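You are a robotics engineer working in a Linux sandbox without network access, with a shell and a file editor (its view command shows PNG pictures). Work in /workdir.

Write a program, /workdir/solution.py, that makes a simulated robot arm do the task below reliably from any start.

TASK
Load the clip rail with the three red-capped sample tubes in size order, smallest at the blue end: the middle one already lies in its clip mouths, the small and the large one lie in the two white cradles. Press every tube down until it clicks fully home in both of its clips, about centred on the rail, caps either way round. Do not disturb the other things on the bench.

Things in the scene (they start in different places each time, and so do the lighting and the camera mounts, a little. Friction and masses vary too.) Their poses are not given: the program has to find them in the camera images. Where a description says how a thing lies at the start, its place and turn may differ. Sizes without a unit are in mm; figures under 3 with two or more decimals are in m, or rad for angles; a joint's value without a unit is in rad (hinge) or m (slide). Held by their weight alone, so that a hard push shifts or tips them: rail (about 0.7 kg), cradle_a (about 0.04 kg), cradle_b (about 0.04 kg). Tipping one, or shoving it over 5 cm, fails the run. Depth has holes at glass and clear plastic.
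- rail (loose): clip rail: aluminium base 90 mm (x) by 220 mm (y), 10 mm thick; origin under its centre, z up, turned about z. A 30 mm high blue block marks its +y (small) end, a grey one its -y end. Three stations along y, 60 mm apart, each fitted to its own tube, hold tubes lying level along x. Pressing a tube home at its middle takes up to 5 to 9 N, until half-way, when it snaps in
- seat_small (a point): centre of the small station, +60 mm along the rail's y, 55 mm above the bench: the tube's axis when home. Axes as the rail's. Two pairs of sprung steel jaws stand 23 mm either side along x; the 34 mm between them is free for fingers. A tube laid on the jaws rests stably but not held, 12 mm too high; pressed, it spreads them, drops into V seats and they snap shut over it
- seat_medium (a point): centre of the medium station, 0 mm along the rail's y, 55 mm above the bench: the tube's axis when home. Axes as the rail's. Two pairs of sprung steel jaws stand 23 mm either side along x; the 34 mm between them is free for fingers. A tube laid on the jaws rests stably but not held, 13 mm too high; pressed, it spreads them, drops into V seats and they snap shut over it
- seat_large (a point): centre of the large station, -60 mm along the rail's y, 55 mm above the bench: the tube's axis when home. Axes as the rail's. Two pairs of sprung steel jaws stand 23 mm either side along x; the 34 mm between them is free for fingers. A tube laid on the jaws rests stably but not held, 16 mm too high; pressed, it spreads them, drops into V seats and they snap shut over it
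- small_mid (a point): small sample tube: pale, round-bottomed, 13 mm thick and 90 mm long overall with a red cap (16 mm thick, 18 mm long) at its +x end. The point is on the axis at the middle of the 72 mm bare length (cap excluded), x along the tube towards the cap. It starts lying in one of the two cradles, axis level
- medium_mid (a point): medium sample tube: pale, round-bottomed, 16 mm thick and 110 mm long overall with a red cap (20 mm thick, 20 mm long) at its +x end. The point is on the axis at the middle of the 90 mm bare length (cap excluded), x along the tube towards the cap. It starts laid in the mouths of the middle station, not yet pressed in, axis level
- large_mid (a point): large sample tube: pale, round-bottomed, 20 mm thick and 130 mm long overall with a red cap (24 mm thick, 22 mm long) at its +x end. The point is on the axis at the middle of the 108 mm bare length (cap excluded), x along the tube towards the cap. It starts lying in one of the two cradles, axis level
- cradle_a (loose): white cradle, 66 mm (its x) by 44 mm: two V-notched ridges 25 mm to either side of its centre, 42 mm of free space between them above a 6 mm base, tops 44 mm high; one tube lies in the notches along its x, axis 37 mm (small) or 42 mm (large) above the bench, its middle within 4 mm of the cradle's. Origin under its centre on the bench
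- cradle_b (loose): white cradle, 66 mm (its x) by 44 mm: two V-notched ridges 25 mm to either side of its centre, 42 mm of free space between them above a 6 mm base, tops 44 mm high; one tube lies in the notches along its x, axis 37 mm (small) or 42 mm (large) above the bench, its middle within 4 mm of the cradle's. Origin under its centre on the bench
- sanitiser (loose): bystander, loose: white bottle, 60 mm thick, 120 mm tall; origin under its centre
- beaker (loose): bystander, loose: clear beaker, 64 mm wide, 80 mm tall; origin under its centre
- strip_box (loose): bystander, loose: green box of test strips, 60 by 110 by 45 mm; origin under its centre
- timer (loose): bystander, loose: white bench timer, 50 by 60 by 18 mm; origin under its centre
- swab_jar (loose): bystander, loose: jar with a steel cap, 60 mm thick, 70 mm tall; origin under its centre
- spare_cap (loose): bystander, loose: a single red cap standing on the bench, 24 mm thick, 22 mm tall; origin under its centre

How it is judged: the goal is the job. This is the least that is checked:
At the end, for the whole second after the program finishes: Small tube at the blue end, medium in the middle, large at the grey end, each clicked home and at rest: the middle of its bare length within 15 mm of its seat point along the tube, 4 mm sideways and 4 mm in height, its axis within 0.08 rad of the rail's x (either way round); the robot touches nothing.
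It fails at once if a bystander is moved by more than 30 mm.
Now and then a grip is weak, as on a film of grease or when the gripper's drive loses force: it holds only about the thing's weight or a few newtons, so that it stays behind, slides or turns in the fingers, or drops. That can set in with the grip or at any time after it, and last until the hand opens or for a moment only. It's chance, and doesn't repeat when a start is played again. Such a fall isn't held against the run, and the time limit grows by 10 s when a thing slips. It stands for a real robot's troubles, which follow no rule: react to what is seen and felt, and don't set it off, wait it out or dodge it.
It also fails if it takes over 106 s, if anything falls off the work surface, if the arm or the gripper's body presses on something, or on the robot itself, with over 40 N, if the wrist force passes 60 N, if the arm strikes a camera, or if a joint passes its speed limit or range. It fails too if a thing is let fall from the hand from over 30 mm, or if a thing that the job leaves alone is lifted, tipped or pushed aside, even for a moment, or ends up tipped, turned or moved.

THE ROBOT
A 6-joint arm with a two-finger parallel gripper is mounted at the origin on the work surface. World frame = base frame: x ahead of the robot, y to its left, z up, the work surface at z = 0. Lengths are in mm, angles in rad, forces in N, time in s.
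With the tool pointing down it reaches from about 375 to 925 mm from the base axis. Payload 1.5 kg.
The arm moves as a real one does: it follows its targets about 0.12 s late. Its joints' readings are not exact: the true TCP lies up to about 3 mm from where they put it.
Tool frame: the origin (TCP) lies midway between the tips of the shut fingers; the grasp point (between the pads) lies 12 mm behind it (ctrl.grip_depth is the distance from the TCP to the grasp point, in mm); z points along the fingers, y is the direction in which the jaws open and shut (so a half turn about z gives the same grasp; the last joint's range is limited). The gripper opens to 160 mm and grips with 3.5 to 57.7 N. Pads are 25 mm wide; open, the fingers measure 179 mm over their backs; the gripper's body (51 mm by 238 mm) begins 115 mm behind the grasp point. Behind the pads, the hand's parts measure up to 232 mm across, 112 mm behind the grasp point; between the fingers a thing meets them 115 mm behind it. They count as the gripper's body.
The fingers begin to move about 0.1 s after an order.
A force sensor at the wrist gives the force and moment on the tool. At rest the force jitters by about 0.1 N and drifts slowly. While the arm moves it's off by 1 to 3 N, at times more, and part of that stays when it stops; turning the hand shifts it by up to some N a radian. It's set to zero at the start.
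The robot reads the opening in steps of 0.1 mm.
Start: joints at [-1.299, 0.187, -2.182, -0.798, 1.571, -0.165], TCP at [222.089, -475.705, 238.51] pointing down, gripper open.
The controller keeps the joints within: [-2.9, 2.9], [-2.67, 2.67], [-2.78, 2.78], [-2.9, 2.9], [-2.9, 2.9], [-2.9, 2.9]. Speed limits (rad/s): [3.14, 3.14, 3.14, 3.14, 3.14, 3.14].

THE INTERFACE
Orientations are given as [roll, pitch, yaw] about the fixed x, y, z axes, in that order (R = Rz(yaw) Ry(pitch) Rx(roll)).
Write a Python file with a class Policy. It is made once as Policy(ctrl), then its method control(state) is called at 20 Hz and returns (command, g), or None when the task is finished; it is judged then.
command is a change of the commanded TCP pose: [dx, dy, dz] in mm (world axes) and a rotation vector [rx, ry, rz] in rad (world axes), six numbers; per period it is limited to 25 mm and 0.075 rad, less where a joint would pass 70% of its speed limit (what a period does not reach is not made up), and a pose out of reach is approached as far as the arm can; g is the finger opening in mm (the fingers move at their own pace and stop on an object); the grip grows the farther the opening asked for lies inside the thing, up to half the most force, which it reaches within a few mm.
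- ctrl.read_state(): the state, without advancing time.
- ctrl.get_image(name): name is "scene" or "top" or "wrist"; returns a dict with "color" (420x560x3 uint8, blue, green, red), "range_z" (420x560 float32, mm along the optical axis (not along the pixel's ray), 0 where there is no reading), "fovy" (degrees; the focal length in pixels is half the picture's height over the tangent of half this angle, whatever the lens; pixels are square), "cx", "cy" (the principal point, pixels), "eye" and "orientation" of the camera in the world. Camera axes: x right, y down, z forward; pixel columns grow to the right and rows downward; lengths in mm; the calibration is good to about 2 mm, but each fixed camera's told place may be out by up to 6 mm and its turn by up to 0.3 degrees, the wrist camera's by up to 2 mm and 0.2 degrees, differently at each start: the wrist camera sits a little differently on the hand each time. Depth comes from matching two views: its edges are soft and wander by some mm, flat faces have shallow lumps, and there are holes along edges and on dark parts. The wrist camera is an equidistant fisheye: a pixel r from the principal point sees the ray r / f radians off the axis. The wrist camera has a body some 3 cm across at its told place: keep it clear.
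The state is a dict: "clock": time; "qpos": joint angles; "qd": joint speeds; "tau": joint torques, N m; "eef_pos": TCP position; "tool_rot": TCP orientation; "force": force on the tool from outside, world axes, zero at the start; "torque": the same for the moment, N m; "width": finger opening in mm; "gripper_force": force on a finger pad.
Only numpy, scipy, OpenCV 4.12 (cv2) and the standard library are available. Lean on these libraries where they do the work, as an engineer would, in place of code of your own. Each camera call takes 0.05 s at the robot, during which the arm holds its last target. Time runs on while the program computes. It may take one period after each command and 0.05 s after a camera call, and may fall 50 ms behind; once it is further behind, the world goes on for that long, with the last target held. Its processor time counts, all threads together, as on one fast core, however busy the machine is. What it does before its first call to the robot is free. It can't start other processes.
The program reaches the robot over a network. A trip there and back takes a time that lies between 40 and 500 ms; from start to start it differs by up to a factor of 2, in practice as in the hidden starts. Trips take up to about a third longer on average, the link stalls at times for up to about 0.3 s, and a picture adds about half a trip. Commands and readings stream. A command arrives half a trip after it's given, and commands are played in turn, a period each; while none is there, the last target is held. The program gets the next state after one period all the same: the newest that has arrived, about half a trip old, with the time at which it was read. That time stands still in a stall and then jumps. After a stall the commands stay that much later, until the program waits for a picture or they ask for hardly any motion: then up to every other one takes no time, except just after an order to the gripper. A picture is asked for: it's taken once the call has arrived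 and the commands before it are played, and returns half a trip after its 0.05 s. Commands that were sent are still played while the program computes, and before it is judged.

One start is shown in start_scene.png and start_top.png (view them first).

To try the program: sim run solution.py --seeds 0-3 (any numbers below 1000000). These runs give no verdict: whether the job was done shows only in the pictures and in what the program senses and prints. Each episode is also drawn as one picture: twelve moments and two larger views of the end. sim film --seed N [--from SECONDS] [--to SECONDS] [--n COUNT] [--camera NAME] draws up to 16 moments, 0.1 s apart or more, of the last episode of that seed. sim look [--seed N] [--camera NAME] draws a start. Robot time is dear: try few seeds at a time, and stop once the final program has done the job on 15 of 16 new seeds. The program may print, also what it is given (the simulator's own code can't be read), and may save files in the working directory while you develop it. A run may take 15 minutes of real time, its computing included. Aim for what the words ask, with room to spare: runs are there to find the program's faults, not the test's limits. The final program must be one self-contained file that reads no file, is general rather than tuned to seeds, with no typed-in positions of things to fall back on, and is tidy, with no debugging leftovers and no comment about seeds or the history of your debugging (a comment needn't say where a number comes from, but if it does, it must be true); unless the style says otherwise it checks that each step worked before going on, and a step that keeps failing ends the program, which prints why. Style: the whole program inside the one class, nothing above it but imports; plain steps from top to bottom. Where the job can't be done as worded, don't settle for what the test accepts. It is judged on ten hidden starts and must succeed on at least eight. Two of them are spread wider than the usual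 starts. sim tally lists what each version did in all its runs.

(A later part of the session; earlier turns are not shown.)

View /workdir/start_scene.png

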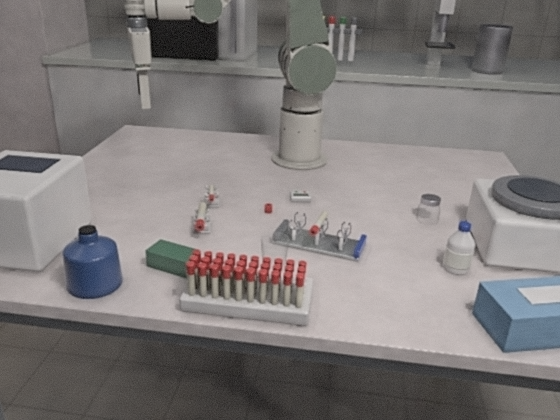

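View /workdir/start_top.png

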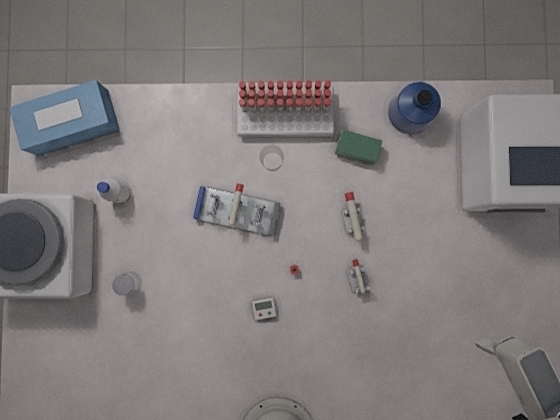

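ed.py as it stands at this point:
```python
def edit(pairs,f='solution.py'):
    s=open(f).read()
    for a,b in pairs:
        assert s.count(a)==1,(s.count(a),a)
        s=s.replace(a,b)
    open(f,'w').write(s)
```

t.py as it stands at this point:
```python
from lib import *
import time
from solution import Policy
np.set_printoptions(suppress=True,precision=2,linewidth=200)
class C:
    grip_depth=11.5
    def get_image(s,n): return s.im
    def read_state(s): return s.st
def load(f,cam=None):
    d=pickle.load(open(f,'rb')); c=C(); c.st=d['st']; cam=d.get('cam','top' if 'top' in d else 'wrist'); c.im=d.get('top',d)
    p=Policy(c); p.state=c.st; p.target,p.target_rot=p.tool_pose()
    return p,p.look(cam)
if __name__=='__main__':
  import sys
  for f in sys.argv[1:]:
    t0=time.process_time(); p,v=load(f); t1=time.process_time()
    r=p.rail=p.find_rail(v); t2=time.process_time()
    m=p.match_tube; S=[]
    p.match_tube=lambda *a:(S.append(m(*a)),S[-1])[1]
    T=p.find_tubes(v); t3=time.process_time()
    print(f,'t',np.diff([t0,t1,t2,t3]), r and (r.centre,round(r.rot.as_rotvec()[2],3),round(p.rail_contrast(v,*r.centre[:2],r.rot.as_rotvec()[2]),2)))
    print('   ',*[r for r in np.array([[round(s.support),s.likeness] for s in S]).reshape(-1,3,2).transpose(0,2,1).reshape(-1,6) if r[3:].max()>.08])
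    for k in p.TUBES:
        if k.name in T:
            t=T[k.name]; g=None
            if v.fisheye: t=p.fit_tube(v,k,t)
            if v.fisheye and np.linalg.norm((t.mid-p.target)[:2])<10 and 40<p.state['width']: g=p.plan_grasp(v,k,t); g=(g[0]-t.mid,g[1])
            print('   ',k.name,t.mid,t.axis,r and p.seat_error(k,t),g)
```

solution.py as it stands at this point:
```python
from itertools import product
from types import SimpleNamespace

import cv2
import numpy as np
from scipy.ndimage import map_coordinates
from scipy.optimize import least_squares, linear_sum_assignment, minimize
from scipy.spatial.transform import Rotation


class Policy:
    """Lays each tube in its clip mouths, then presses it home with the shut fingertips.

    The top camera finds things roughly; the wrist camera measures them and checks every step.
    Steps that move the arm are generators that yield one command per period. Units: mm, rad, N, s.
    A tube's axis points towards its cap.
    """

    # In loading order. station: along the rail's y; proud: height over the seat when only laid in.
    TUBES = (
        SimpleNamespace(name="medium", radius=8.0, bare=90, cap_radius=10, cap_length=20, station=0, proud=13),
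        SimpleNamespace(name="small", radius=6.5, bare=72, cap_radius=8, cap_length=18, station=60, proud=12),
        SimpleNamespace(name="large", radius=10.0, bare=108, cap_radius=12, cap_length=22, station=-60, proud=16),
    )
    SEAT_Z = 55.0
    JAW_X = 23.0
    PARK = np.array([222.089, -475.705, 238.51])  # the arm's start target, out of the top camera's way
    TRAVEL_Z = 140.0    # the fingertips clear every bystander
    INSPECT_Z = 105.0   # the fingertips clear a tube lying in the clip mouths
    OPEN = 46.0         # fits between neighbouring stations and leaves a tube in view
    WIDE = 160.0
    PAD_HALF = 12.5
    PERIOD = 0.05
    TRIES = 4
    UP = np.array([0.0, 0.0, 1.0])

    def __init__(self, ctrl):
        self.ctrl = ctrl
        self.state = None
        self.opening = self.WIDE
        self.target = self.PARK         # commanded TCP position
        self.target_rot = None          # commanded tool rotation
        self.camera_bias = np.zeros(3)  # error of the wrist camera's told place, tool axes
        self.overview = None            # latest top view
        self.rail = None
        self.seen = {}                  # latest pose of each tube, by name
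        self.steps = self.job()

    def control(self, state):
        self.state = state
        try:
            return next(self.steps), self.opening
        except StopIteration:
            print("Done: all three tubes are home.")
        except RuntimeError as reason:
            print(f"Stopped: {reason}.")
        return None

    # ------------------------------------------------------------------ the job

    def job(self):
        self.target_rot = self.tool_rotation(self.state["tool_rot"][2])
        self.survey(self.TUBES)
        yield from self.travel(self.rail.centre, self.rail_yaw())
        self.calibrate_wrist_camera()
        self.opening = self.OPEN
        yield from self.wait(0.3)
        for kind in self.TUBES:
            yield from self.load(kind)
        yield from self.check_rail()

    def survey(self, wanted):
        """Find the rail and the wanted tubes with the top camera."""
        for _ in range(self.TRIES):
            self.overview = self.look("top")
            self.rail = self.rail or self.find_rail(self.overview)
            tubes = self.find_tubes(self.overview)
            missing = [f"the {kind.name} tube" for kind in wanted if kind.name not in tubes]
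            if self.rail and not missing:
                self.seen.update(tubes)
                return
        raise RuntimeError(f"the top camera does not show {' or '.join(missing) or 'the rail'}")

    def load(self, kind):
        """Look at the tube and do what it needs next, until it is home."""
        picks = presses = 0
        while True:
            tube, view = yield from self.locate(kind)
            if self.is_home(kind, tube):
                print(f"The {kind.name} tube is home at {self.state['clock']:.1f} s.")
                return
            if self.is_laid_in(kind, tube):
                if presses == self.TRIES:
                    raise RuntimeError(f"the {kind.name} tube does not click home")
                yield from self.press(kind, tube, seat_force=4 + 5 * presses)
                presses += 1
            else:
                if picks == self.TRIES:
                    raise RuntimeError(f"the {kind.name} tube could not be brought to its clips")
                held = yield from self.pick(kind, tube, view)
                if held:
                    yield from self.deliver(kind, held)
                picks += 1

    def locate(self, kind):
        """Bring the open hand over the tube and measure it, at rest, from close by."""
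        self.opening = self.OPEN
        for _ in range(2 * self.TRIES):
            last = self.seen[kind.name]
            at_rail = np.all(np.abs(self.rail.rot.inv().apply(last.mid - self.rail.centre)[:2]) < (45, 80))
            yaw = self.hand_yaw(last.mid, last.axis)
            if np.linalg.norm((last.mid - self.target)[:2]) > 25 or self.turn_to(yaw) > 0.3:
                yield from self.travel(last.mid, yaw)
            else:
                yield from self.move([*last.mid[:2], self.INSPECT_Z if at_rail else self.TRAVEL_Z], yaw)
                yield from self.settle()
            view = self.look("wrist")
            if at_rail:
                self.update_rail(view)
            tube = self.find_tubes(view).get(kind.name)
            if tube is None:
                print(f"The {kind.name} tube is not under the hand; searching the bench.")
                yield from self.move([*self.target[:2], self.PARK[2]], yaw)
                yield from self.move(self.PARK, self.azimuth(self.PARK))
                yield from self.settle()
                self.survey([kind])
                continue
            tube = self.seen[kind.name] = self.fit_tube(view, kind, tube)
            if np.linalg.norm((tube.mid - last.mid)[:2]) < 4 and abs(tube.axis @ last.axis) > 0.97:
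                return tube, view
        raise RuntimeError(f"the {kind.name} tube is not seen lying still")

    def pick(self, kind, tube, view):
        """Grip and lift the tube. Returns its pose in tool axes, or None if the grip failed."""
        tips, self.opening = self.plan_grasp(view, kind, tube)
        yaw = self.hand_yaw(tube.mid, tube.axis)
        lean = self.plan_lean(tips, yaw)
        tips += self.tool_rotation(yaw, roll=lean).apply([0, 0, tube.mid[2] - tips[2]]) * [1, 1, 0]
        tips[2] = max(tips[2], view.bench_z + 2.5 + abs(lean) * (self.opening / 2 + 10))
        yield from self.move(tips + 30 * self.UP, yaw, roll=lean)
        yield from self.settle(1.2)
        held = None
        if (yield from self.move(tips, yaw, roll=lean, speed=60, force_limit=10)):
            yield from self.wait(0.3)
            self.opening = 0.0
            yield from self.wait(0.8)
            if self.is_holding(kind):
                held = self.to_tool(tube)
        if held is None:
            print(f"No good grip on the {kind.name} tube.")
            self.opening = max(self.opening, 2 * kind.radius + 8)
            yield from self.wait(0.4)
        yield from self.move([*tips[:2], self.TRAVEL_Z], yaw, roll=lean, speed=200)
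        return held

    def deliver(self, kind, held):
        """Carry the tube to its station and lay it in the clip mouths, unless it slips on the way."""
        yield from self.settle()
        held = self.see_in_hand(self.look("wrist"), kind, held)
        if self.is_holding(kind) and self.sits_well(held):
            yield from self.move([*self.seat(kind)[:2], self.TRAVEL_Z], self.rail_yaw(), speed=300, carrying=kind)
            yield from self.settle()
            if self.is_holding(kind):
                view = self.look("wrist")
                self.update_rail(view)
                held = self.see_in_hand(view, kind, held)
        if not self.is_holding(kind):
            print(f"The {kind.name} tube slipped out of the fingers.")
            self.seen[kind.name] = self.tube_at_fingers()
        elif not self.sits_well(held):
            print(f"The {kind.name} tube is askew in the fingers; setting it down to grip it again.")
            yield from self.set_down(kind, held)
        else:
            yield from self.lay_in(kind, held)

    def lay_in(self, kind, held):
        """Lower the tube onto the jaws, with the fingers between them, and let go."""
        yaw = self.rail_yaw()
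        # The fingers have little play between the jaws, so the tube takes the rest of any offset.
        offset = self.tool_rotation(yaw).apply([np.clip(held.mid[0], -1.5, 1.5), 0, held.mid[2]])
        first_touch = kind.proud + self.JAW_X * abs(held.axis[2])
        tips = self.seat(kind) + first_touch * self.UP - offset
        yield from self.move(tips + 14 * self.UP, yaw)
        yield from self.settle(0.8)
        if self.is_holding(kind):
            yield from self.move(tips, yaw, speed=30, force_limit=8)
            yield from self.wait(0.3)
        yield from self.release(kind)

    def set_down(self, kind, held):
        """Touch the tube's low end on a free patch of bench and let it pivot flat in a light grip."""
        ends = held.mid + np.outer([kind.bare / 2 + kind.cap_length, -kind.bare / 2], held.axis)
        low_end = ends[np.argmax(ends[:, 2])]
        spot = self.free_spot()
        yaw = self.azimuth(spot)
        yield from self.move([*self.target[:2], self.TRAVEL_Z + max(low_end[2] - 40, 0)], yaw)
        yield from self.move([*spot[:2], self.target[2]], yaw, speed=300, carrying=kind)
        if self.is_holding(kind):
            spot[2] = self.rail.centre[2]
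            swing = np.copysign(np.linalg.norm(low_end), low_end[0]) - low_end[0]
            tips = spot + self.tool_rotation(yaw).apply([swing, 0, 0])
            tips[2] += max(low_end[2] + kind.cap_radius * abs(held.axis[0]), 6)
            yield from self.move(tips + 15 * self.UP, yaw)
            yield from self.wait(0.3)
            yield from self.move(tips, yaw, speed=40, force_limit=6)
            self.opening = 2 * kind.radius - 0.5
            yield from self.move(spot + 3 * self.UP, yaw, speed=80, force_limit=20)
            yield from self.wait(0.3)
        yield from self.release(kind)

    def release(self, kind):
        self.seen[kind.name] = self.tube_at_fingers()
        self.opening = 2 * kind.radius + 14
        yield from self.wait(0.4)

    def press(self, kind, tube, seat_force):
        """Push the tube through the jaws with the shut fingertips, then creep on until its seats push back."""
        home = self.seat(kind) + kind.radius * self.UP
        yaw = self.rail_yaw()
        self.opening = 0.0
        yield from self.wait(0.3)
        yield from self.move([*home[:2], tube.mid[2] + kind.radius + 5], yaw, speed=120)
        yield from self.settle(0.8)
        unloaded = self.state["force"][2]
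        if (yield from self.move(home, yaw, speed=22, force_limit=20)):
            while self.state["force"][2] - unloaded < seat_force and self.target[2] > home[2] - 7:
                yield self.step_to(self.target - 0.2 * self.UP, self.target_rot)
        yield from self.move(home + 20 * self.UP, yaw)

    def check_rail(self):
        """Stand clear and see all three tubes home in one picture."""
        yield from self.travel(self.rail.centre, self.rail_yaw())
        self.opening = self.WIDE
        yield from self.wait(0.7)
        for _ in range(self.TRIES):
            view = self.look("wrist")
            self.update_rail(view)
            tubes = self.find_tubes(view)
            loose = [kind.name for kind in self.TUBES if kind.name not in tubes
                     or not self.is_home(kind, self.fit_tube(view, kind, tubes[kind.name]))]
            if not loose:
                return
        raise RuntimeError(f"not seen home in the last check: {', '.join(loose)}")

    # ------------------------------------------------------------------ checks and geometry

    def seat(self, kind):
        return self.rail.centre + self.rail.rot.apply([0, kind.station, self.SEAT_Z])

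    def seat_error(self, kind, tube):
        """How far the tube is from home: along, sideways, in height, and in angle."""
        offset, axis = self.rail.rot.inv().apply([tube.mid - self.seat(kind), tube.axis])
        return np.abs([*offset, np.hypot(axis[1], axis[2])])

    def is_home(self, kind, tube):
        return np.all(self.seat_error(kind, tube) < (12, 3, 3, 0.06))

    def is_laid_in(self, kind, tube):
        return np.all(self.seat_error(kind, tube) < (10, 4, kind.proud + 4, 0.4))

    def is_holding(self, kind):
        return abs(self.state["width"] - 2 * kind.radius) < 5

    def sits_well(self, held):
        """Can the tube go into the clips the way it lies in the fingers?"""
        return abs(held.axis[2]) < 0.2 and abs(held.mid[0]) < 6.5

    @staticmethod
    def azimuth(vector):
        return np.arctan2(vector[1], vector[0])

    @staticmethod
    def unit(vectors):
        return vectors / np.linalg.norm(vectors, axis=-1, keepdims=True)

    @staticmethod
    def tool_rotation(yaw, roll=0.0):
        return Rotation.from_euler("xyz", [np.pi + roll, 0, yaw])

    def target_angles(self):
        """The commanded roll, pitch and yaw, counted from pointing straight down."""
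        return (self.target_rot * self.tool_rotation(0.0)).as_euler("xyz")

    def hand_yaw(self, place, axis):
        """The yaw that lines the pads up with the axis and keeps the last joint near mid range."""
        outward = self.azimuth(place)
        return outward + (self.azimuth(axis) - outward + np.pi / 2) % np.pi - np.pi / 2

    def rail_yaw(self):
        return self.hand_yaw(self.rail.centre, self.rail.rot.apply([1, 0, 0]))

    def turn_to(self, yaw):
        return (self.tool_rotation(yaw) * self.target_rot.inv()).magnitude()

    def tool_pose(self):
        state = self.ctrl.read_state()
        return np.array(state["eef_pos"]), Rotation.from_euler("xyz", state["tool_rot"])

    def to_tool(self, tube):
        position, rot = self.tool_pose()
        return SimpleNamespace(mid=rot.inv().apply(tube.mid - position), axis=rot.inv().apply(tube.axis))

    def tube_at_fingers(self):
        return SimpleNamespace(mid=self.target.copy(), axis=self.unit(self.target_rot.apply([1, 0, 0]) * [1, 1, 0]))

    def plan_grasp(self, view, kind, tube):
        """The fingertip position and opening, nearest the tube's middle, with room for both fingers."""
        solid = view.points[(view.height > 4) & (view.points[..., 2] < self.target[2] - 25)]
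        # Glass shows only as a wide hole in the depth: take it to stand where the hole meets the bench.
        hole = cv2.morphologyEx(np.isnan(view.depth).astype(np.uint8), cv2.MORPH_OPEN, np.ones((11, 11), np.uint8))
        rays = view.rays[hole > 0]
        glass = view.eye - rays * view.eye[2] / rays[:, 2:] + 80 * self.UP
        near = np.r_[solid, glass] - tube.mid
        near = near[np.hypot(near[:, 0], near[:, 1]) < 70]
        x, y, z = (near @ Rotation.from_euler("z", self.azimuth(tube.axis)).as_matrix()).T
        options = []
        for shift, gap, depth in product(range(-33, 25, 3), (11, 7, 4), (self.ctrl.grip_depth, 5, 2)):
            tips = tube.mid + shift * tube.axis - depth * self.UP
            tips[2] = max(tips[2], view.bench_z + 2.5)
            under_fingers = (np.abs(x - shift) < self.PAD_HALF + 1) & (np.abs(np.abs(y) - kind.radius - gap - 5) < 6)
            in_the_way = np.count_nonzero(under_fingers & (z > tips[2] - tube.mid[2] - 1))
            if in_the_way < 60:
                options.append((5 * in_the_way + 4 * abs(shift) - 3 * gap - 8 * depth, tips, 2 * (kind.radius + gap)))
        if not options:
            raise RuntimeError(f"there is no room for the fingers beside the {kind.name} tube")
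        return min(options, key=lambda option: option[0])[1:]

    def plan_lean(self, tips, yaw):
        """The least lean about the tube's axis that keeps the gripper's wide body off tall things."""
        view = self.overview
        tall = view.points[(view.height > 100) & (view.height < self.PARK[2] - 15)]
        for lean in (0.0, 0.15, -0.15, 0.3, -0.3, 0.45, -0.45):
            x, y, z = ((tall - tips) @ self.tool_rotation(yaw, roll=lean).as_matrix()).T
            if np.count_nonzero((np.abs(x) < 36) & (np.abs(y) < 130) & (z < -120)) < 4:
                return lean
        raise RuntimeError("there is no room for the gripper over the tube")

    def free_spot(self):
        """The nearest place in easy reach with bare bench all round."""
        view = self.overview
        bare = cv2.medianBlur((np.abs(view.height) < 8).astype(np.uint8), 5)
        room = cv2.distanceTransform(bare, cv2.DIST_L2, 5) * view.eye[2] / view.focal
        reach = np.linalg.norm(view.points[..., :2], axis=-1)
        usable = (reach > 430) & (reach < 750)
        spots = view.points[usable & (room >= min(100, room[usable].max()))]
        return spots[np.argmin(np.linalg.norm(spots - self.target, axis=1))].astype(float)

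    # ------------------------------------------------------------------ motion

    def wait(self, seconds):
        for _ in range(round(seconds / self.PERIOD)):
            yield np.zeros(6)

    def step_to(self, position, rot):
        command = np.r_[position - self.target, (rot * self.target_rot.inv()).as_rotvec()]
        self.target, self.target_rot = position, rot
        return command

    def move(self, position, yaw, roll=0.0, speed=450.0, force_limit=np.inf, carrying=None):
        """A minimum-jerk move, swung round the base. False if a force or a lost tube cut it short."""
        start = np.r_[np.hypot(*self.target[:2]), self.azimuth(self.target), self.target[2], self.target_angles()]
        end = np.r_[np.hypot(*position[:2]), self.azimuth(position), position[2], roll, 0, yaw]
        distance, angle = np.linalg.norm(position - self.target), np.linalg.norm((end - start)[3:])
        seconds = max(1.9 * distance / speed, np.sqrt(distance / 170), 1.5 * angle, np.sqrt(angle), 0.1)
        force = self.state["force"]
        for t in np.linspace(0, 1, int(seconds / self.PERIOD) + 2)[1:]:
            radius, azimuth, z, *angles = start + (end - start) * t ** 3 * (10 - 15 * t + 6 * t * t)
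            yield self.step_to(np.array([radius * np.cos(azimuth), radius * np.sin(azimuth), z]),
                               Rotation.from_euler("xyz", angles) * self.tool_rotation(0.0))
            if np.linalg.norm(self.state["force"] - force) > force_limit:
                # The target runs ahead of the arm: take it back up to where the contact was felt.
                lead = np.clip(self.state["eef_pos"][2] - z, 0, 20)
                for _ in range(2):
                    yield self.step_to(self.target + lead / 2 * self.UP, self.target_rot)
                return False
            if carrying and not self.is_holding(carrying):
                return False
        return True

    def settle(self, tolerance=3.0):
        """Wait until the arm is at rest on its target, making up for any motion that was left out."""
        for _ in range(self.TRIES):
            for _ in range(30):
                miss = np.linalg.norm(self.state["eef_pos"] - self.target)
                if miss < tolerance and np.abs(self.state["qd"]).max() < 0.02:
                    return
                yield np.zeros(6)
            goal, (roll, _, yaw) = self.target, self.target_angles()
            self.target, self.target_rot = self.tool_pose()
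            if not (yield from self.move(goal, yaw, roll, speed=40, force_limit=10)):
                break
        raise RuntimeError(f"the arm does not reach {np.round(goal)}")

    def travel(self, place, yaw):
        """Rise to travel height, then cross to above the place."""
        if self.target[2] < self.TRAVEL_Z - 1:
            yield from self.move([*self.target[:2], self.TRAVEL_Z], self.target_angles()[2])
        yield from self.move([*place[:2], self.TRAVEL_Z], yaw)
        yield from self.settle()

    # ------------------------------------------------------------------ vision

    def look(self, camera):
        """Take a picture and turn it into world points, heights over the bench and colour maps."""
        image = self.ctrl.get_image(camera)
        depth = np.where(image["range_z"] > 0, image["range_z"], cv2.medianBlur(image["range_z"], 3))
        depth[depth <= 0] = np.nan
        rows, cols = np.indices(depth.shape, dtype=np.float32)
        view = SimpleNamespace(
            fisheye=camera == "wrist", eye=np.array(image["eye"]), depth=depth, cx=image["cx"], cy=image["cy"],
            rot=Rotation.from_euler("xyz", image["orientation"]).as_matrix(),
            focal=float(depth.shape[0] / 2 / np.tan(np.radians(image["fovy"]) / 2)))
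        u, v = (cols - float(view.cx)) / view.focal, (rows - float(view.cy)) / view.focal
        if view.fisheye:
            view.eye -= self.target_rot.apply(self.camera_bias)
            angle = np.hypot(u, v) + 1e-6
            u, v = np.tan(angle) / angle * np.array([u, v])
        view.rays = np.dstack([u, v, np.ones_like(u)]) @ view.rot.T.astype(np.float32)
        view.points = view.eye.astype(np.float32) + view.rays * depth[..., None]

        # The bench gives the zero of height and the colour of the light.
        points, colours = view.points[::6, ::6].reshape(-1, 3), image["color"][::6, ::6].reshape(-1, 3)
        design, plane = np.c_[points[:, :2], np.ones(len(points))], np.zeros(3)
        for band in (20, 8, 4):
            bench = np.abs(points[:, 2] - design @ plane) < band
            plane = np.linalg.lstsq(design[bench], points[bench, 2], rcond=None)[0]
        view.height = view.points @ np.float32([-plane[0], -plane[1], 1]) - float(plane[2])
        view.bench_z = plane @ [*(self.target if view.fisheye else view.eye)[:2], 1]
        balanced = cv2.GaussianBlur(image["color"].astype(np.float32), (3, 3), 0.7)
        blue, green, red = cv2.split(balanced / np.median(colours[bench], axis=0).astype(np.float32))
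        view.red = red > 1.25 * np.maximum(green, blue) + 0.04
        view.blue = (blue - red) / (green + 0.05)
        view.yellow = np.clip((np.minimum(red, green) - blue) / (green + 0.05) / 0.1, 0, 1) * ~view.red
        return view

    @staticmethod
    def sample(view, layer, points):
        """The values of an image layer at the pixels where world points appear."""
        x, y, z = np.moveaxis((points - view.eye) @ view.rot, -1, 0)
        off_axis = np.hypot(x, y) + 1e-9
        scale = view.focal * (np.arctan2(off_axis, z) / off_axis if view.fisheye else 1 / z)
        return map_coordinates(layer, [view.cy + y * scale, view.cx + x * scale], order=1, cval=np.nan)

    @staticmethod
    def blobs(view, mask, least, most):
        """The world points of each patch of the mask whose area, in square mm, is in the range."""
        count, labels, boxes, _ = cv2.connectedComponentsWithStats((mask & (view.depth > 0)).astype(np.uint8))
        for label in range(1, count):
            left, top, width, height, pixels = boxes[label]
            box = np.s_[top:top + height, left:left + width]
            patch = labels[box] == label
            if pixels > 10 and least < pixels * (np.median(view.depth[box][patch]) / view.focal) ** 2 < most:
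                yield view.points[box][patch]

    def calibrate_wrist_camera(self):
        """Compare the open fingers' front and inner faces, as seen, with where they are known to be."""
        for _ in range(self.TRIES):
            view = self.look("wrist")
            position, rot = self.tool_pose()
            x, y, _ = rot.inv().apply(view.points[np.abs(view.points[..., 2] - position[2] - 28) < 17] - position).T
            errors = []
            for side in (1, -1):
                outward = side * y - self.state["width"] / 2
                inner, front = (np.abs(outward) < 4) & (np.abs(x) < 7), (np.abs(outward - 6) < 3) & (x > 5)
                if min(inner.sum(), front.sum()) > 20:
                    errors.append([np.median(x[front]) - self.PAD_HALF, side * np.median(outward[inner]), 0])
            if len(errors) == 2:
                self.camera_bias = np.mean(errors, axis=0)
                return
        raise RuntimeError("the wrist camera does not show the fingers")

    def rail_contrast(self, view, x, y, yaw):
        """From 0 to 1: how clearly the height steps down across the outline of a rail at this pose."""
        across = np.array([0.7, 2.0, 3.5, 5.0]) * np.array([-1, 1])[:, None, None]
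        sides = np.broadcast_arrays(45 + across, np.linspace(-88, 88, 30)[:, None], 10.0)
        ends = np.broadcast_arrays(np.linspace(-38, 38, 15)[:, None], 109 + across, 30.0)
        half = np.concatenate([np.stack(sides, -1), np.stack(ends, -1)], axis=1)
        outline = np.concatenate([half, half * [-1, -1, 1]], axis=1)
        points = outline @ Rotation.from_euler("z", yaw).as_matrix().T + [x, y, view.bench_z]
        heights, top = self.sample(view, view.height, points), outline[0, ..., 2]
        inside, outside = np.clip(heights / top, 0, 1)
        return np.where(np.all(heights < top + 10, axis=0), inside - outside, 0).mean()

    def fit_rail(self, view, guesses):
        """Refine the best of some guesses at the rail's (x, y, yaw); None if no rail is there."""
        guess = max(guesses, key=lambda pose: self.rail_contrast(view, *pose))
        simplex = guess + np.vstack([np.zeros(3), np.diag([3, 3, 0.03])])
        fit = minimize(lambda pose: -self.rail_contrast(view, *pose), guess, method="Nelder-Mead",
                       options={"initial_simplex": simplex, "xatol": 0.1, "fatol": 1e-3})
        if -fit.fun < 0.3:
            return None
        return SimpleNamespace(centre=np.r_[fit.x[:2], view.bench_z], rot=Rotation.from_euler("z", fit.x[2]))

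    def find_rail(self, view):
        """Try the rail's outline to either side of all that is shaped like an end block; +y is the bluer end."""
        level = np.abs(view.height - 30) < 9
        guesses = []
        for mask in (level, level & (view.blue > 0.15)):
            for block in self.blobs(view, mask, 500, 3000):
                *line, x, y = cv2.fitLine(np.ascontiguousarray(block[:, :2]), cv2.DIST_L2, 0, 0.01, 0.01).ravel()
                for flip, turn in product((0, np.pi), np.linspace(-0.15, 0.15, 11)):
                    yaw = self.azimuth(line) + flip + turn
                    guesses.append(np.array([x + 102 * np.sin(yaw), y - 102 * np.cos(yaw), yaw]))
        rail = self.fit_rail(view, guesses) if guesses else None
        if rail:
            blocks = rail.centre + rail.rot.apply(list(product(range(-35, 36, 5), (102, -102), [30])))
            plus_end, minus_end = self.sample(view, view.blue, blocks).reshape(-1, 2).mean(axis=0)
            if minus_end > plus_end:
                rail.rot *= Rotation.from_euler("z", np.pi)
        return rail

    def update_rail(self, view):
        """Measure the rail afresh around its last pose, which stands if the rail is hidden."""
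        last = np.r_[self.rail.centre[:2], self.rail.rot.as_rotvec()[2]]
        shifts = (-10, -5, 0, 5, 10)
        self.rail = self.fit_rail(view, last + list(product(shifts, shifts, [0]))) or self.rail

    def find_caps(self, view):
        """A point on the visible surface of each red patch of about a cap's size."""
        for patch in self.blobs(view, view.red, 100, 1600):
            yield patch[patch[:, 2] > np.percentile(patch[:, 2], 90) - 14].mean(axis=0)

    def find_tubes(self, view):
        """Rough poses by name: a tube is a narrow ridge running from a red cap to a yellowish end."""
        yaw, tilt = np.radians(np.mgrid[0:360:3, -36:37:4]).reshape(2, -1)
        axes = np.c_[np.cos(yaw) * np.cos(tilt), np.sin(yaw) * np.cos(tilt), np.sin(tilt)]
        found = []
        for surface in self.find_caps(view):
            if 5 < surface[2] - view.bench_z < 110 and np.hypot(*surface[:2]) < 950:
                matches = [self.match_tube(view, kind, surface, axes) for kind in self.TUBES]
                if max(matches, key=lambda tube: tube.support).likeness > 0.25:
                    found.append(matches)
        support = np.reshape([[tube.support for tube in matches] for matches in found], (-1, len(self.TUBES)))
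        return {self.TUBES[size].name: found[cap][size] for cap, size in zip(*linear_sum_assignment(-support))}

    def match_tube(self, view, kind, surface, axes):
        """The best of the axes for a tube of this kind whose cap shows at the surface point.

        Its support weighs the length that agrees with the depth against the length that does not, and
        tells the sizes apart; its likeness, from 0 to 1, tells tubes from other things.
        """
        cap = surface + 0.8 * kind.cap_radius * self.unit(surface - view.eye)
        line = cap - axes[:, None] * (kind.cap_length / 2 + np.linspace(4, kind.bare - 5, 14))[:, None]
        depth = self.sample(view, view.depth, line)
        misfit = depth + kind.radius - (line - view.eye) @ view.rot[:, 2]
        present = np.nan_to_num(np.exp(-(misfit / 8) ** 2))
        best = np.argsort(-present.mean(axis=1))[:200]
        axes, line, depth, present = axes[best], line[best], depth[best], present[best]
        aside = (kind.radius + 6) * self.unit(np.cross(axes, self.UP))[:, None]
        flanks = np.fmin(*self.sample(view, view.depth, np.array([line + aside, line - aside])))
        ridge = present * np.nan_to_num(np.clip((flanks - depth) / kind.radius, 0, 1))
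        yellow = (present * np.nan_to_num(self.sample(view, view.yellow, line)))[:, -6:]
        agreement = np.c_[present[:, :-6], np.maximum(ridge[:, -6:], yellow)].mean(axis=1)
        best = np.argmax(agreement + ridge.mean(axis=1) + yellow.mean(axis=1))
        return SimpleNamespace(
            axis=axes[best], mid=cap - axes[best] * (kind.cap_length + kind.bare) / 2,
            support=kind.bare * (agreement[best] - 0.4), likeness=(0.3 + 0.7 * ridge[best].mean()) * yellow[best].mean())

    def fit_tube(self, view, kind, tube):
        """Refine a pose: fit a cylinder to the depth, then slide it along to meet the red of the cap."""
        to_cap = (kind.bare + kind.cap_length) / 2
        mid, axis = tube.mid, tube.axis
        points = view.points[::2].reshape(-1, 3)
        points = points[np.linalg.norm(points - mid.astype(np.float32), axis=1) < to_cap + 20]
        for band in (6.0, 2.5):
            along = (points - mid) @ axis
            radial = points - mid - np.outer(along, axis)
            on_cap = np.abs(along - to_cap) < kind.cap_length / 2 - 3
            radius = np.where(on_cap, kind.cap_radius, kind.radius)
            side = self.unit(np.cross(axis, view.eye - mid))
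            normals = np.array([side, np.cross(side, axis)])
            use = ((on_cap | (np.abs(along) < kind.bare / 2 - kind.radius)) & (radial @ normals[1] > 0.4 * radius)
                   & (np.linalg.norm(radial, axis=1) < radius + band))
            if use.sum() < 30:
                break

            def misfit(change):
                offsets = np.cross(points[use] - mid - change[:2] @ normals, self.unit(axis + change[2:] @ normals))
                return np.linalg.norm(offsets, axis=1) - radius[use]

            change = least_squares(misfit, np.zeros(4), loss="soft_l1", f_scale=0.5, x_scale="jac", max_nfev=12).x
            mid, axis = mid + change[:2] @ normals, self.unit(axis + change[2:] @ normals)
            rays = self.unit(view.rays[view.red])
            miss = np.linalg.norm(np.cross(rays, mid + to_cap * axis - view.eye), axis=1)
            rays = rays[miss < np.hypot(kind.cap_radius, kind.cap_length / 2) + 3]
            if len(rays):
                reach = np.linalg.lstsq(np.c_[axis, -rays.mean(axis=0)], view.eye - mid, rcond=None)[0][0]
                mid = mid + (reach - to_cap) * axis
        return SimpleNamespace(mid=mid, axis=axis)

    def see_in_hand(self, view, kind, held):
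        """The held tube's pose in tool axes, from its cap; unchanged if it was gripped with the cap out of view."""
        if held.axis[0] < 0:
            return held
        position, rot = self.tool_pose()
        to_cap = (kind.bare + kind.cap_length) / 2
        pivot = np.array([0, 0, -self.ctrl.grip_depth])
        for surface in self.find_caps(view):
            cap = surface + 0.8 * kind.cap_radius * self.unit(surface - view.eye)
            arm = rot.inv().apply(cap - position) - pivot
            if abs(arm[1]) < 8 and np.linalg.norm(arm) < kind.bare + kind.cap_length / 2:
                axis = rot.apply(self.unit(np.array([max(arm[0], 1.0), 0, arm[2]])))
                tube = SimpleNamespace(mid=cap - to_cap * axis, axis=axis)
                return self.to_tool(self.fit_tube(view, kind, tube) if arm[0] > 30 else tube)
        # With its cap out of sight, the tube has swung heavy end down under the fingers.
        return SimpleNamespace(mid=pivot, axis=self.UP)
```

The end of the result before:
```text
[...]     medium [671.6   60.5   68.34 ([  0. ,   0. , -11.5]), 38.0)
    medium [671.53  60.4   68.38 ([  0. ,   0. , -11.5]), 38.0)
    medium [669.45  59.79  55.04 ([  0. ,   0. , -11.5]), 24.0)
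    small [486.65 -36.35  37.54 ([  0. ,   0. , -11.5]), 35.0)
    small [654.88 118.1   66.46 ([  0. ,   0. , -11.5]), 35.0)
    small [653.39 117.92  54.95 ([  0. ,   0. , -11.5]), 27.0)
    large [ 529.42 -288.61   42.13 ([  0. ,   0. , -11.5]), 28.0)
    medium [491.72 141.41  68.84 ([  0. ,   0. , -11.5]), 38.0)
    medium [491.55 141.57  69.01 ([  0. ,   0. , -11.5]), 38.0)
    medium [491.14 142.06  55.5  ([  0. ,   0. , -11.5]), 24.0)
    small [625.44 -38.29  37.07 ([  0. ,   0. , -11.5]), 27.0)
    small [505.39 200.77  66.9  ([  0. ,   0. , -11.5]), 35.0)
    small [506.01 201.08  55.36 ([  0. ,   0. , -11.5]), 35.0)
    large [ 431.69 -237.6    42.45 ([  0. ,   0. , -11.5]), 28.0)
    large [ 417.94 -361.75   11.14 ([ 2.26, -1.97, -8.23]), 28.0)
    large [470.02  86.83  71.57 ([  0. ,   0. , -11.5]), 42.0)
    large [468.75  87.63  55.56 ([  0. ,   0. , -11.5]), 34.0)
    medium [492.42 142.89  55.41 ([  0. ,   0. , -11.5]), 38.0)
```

```bash
cd /workdir; python3 - <<'E'
from ed import edit
s=open('solution.py').read()
def between(a,b): return s[s.index(a):s.index(b)]
edit([
("        solid = view.points[(view.height > 4) & (view.points[..., 2] < self.target[2] - 25)]\n",
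"""        off_edges = cv2.morphologyEx(np.nan_to_num(view.depth), cv2.MORPH_GRADIENT, np.ones((3, 3), np.uint8)) < 8
        solid = view.points[off_edges & (view.height > 4) & (view.points[..., 2] < self.target[2] - 12)]
"""),
(between("        balanced = cv2","        view.red ="),"""        weight = bench.reshape(*depth[::6, ::6].shape, 1) * np.ones(3, np.float32) + 1e-4
        light = cv2.GaussianBlur(colour[::6, ::6] * weight, (0, 0), 4) / cv2.GaussianBlur(weight, (0, 0), 4)
        blue, green, red = cv2.split(colour / cv2.resize(light + 1, depth.shape[::-1]))
"""),
("""        points, colours = view.points[::6, ::6].reshape(-1, 3), image["color"][::6, ::6].reshape(-1, 3)
""","""        points = view.points[::6, ::6].reshape(-1, 3)
"""),
("the zero of height and the colour of the light.","the zero of height."),
("        weight = bench.reshape","""
        # Colours are taken relative to the bench nearby, as the tint of the light varies across it.
        colour = cv2.GaussianBlur(image["color"].astype(np.float32), (3, 3), 0.7)
        weight = bench.reshape"""),
("""                if max(matches, key=lambda tube: tube.support).likeness > 0.25:
""","""                best = max(matches, key=lambda tube: tube.support)
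                if best.support > 22 and best.likeness > 0.14:
"""),
])
E
python3 t.py data/start* data/r*_00.pk data/r526.29_{08,09,10,11}.pk| grep -v '^    [sml]' | cut -c1-260|grep -v ^data; python3 t.py data/r*_[01]?.pk | grep '^    [sml].*array' | sed 's/\[.*(array/ /' | sort | uniq -c
```

```text
    [47.   41.   40.    0.61  0.71  0.31] [50.   41.   60.    0.75  0.73  0.65] [27.   37.   20.    0.25  0.62  0.06]
    [41.   40.   36.    0.49  0.65  0.26] [52.   42.   63.    0.74  0.75  0.75] [24.   34.   17.    0.22  0.53  0.04]
    [51.   41.   56.    0.52  0.53  0.45] [45.   42.   37.    0.37  0.5   0.16] [26.   36.   18.    0.13  0.36  0.02]
    [43.   38.   36.    0.47  0.58  0.24] [46.   40.   56.    0.63  0.64  0.61] [24.   35.   15.    0.13  0.39  0.  ]
    [43.   39.   37.    0.48  0.6   0.25] [26.   36.   18.    0.19  0.47  0.04] [45.   38.   47.    0.6   0.66  0.45] [-1.    7.   15.    0.21  0.    0.3 ]
    [49.   40.   59.    0.51  0.51  0.48] [29.   38.   21.    0.17  0.43  0.05] [45.   41.   36.    0.41  0.47  0.19]
    [40.   39.   34.    0.26  0.32  0.12] [29.   40.   21.    0.11  0.28  0.03] [48.   39.   61.    0.4   0.36  0.34]
    [49.   39.   37.    0.38  0.43  0.16] [52.   41.   52.    0.54  0.53  0.38] [32.   40.   23.    0.17  0.4   0.04]
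    [51.   41.   56.    0.52  0.53  0.45] [45.   42.   37.    0.37  0.5   0.16] [26.   36.   18.    0.13  0.36  0.02]
    [28.   36.   20.    0.14  0.35  0.04] [46.   42.   51.    0.57  0.51  0.46] [45.   39.   38.    0.42  0.52  0.22] [ 8.   13.    6.    0.    0.29  0.12]
    [51.   41.   55.    0.74  0.72  0.61] [22.   33.   14.    0.18  0.47  0.04] [44.   39.   37.    0.58  0.65  0.27]
    [32.   40.   23.    0.2   0.47  0.05] [47.   37.   33.    0.5   0.49  0.24] [52.   40.   52.    0.68  0.65  0.5 ]
    [50.   39.   38.    0.65  0.67  0.27] [50.   41.   57.    0.78  0.76  0.68] [28.   37.   19.    0.2   0.52  0.06]
    [26.   36.   17.    0.15  0.45  0.02] [41.   39.   33.    0.45  0.63  0.21] [46.   38.   52.    0.64  0.62  0.54]
    [36.   43.   26.    0.32  0.7   0.1 ] [47.   43.   38.    0.64  0.84  0.3 ]
    [31.   35.   24.    0.2   0.46  0.05] [46.   40.   40.    0.42  0.54  0.2 ] [51.   40.   58.    0.67  0.64  0.6 ]
    [34.   40.   22.    0.22  0.44  0.05] [48.   40.   35.    0.43  0.55  0.19] [47.   41.   61.    0.63  0.61  0.65]
    [31.   39.   22.    0.19  0.49  0.04] [47.   40.   36.    0.44  0.52  0.19] [47.   39.   55.    0.65  0.61  0.57]
     21     large  ([  0. ,   0. , -11.5]), 42.0)
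      1     large  ([ 0.  ,  0.  , -8.23]), 42.0)
     34     medium  ([  0. ,   0. , -11.5]), 38.0)
     24     small  ([  0. ,   0. , -11.5]), 35.0)
```

```bash
cd /workdir; (cat solution.py devtail.py inj_drop.py; echo "SM,LG=330,-1") > d1.py; (cat solution.py devtail.py inj_drop.py; echo "SM,LG=40,-1") > d2.py;(cat solution.py devtail.py inj_drop.py; echo "SM,LG=-1,90") > d3.py; (sim run d1.py --seeds 16; sim run d2.py --seeds 17; sim run d3.py --seeds 18) | grep -v 'medium\|press peak' | cut -c1-150
```

```text
seed 16: ran (70.23 s, 1.08 s of it while the program computed)
  peaks (forces smoothed over 0.04 s; joint_speed as a share of its limit): {'wrist_N': 9.61, 'joint_speed': 0.33}
  printed:
    tag r490.85
    15.1 #6 loc small [ 537.3  -377.24   36.24] [ 1.   -0.04  0.01] err [ 49.37 653.58  18.45   0.06] rail [546.66 218.32  -0.31]
    19.6       pick peak [0.92 0.91 1.79]
    19.9 #7   held [ -0.62  -0.33 -12.04] [ 1.   -0.    0.01] w 12.3 F 28.8
    22.2 INJECT
    The small tube slipped out of the fingers.
    24.5 #9 loc small [630.88  63.91   6.48] [ 0.99 -0.13  0.02] err [ 99.02 205.35  48.21   0.04] rail [546.66 218.32  -0.31]
    29.3       pick peak [0.84 0.76 2.36]
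    29.6 #10   held [  0.    0.  -11.5] [0. 0. 1.] w 0.5 F 0.0
    The small tube slipped out of the fingers.
    31.0 #12 loc small [625.62  65.19   6.39] [ 0.96 -0.28  0.02] err [ 93.66 204.6   48.3    0.18] rail [546.66 218.32  -0.31]
    35.8       pick peak [0.91 1.34 1.85]
    36.0 #13   held [-0.48 -2.96 -7.35] [1.   0.06 0.05] w 12.3 F 28.8
    37.9 #14   held [-0.38 -3.15 -6.82] [1.   0.07 0.03] w 12.3 F 28.8
    40.7       lay peak [0.91 2.41 3.49]
    41.6 #15 loc small [553.92 277.44  66.06] [ 1.  -0.1 -0. ] err [ 0.54  0.76 11.45  0.01] rail [547.07 218.59  -0.39]
    46.2 #16 loc small [554.5  277.62  54.55] [ 0.99 -0.1  -0.  ] err [0.83 0.4  0.08 0.01] rail [547.46 218.43  -0.38]
    The small tube is home at 46.2 s.
    50.0 #18 loc large [ 476.4  -172.41   41.71] [ 0.98  0.19 -0.  ] err [ 29.93 336.12  12.92   0.29] rail [547.46 218.43  -0.38]
    54.4       pick peak [0.72 0.96 1.93]
    54.7 #19   held [ -0.39  -0.44 -11.93] [ 1. -0.  0.] w 19.4 F 28.8
    57.2 #20   held [ -0.49  -0.31 -11.96] [ 1. -0.  0.] w 19.4 F 28.8
    60.3       lay peak [0.62 1.29 1.63]
    61.2 #21 loc large [541.37 158.68  70.73] [ 0.99 -0.1  -0.  ] err [ 1.22  0.31 15.97  0.01] rail [546.76 218.13  -0.24]
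    66.2 #22 loc large [540.16 158.93  54.65] [ 0.99 -0.1  -0.  ] err [1.17 0.45 0.08 0.01] rail [547.27 218.07  -0.27]
    The large tube is home at 66.2 s.
    Done: all three tubes are home.
seed 16 drawn, picture: /workdir/pics/film_17_16.png
1 run
seed 17: stopped at 29.83 s: the force at the wrist passed 60 N (29.83 s, 0.48 s of it while the program computed)
  peaks (forces smoothed over 0.04 s; joint_speed as a share of its limit): {'wrist_N': 60.2, 'joint_speed': 0.3}
  printed:
    tag r506.47
    15.3 #6 loc small [ 451.08 -245.73   37.67] [ 0.94 -0.33  0.01] err [116.22 521.26  17.93   0.24] rail [609.09 202.93   0.6 ]
    19.9       pick peak [0.51 0.71 1.74]
    20.2 #7   held [ -0.62  -0.19 -11.83] [ 1.   -0.    0.01] w 12.3 F 28.8
    23.1 INJECT
    The small tube slipped out of the fingers.
    26.5 #9 loc small [614.76 220.1   17.47] [0.99 0.11 0.02] err [ 4.24 43.65 38.08  0.2 ] rail [609.1  204.18   0.55]
seed 17 drawn, picture: /workdir/pics/film_18_17.png
1 run
seed 18: ran (65.0 s, 1.02 s of it while the program computed)
  peaks (forces smoothed over 0.04 s; joint_speed as a share of its limit): {'wrist_N': 10.16, 'joint_speed': 0.38}
  printed:
    tag r533.08
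    14.4 #5 loc small [ 625.76 -124.96   38.02] [1.   0.04 0.  ] err [136.71 375.1   18.19   0.32] rail [585.74 216.18   1.21]
    19.0       pick peak [1.   0.86 2.02]
    19.3 #6   held [ -0.88  -0.15 -11.32] [ 1.   -0.    0.01] w 12.3 F 28.8
    22.3 #7   held [ -0.64   0.18 -11.43] [ 1.   -0.01  0.01] w 12.3 F 28.8
    25.2       lay peak [0.9  1.05 2.29]
    26.1 #8 loc small [603.17 273.32  67.34] [ 0.96 -0.28 -0.  ] err [ 0.38  1.41 11.19  0.01] rail [586.09 217.27   1.15]
    31.1 #9 loc small [603.88 273.53  55.87] [ 0.96 -0.29 -0.01] err [0.51 0.49 0.28 0.01] rail [586.43 216.64   1.14]
    The small tube is home at 31.1 s.
    34.6 #10 loc large [ 586.26 -313.65   42.9 ] [0.91 0.43 0.  ] err [150.99 448.34  13.24   0.67] rail [586.43 216.64   1.14]
    39.1       pick peak [1.07 0.8  2.41]
    39.4 #11   held [ -0.52  -0.23 -11.22] [ 1. -0.  0.] w 19.4 F 28.8
    41.7 INJECT
    The large tube slipped out of the fingers.
    45.3 #13 loc large [635.25 128.74  18.67] [ 0.99 -0.14 -0.08] err [71.55  9.55 37.65  0.17] rail [586.27 215.67   1.32]
    50.1       pick peak [0.73 1.86 2.99]
    50.4 #14   held [ -0.81  -0.2  -11.13] [1.   0.   0.08] w 19.4 F 28.8
    51.7 #15   held [ -0.19  -0.33 -11.71] [1.   0.   0.08] w 19.4 F 28.8
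    54.5       lay peak [0.75 0.73 2.07]
    55.4 #16 loc large [563.62 165.84  72.02] [ 0.95 -0.3  -0.  ] err [ 2.75  0.59 15.71  0.01] rail [584.02 221.7    1.31]
    60.8 #17 loc large [563.51 166.01  55.98] [ 0.95 -0.31 -0.  ] err [3.09 0.78 0.33 0.01] rail [584.3  221.54   1.31]
    The large tube is home at 60.8 s.
    Done: all three tubes are home.
seed 18 drawn, picture: /workdir/pics/film_19_18.png
1 run
```

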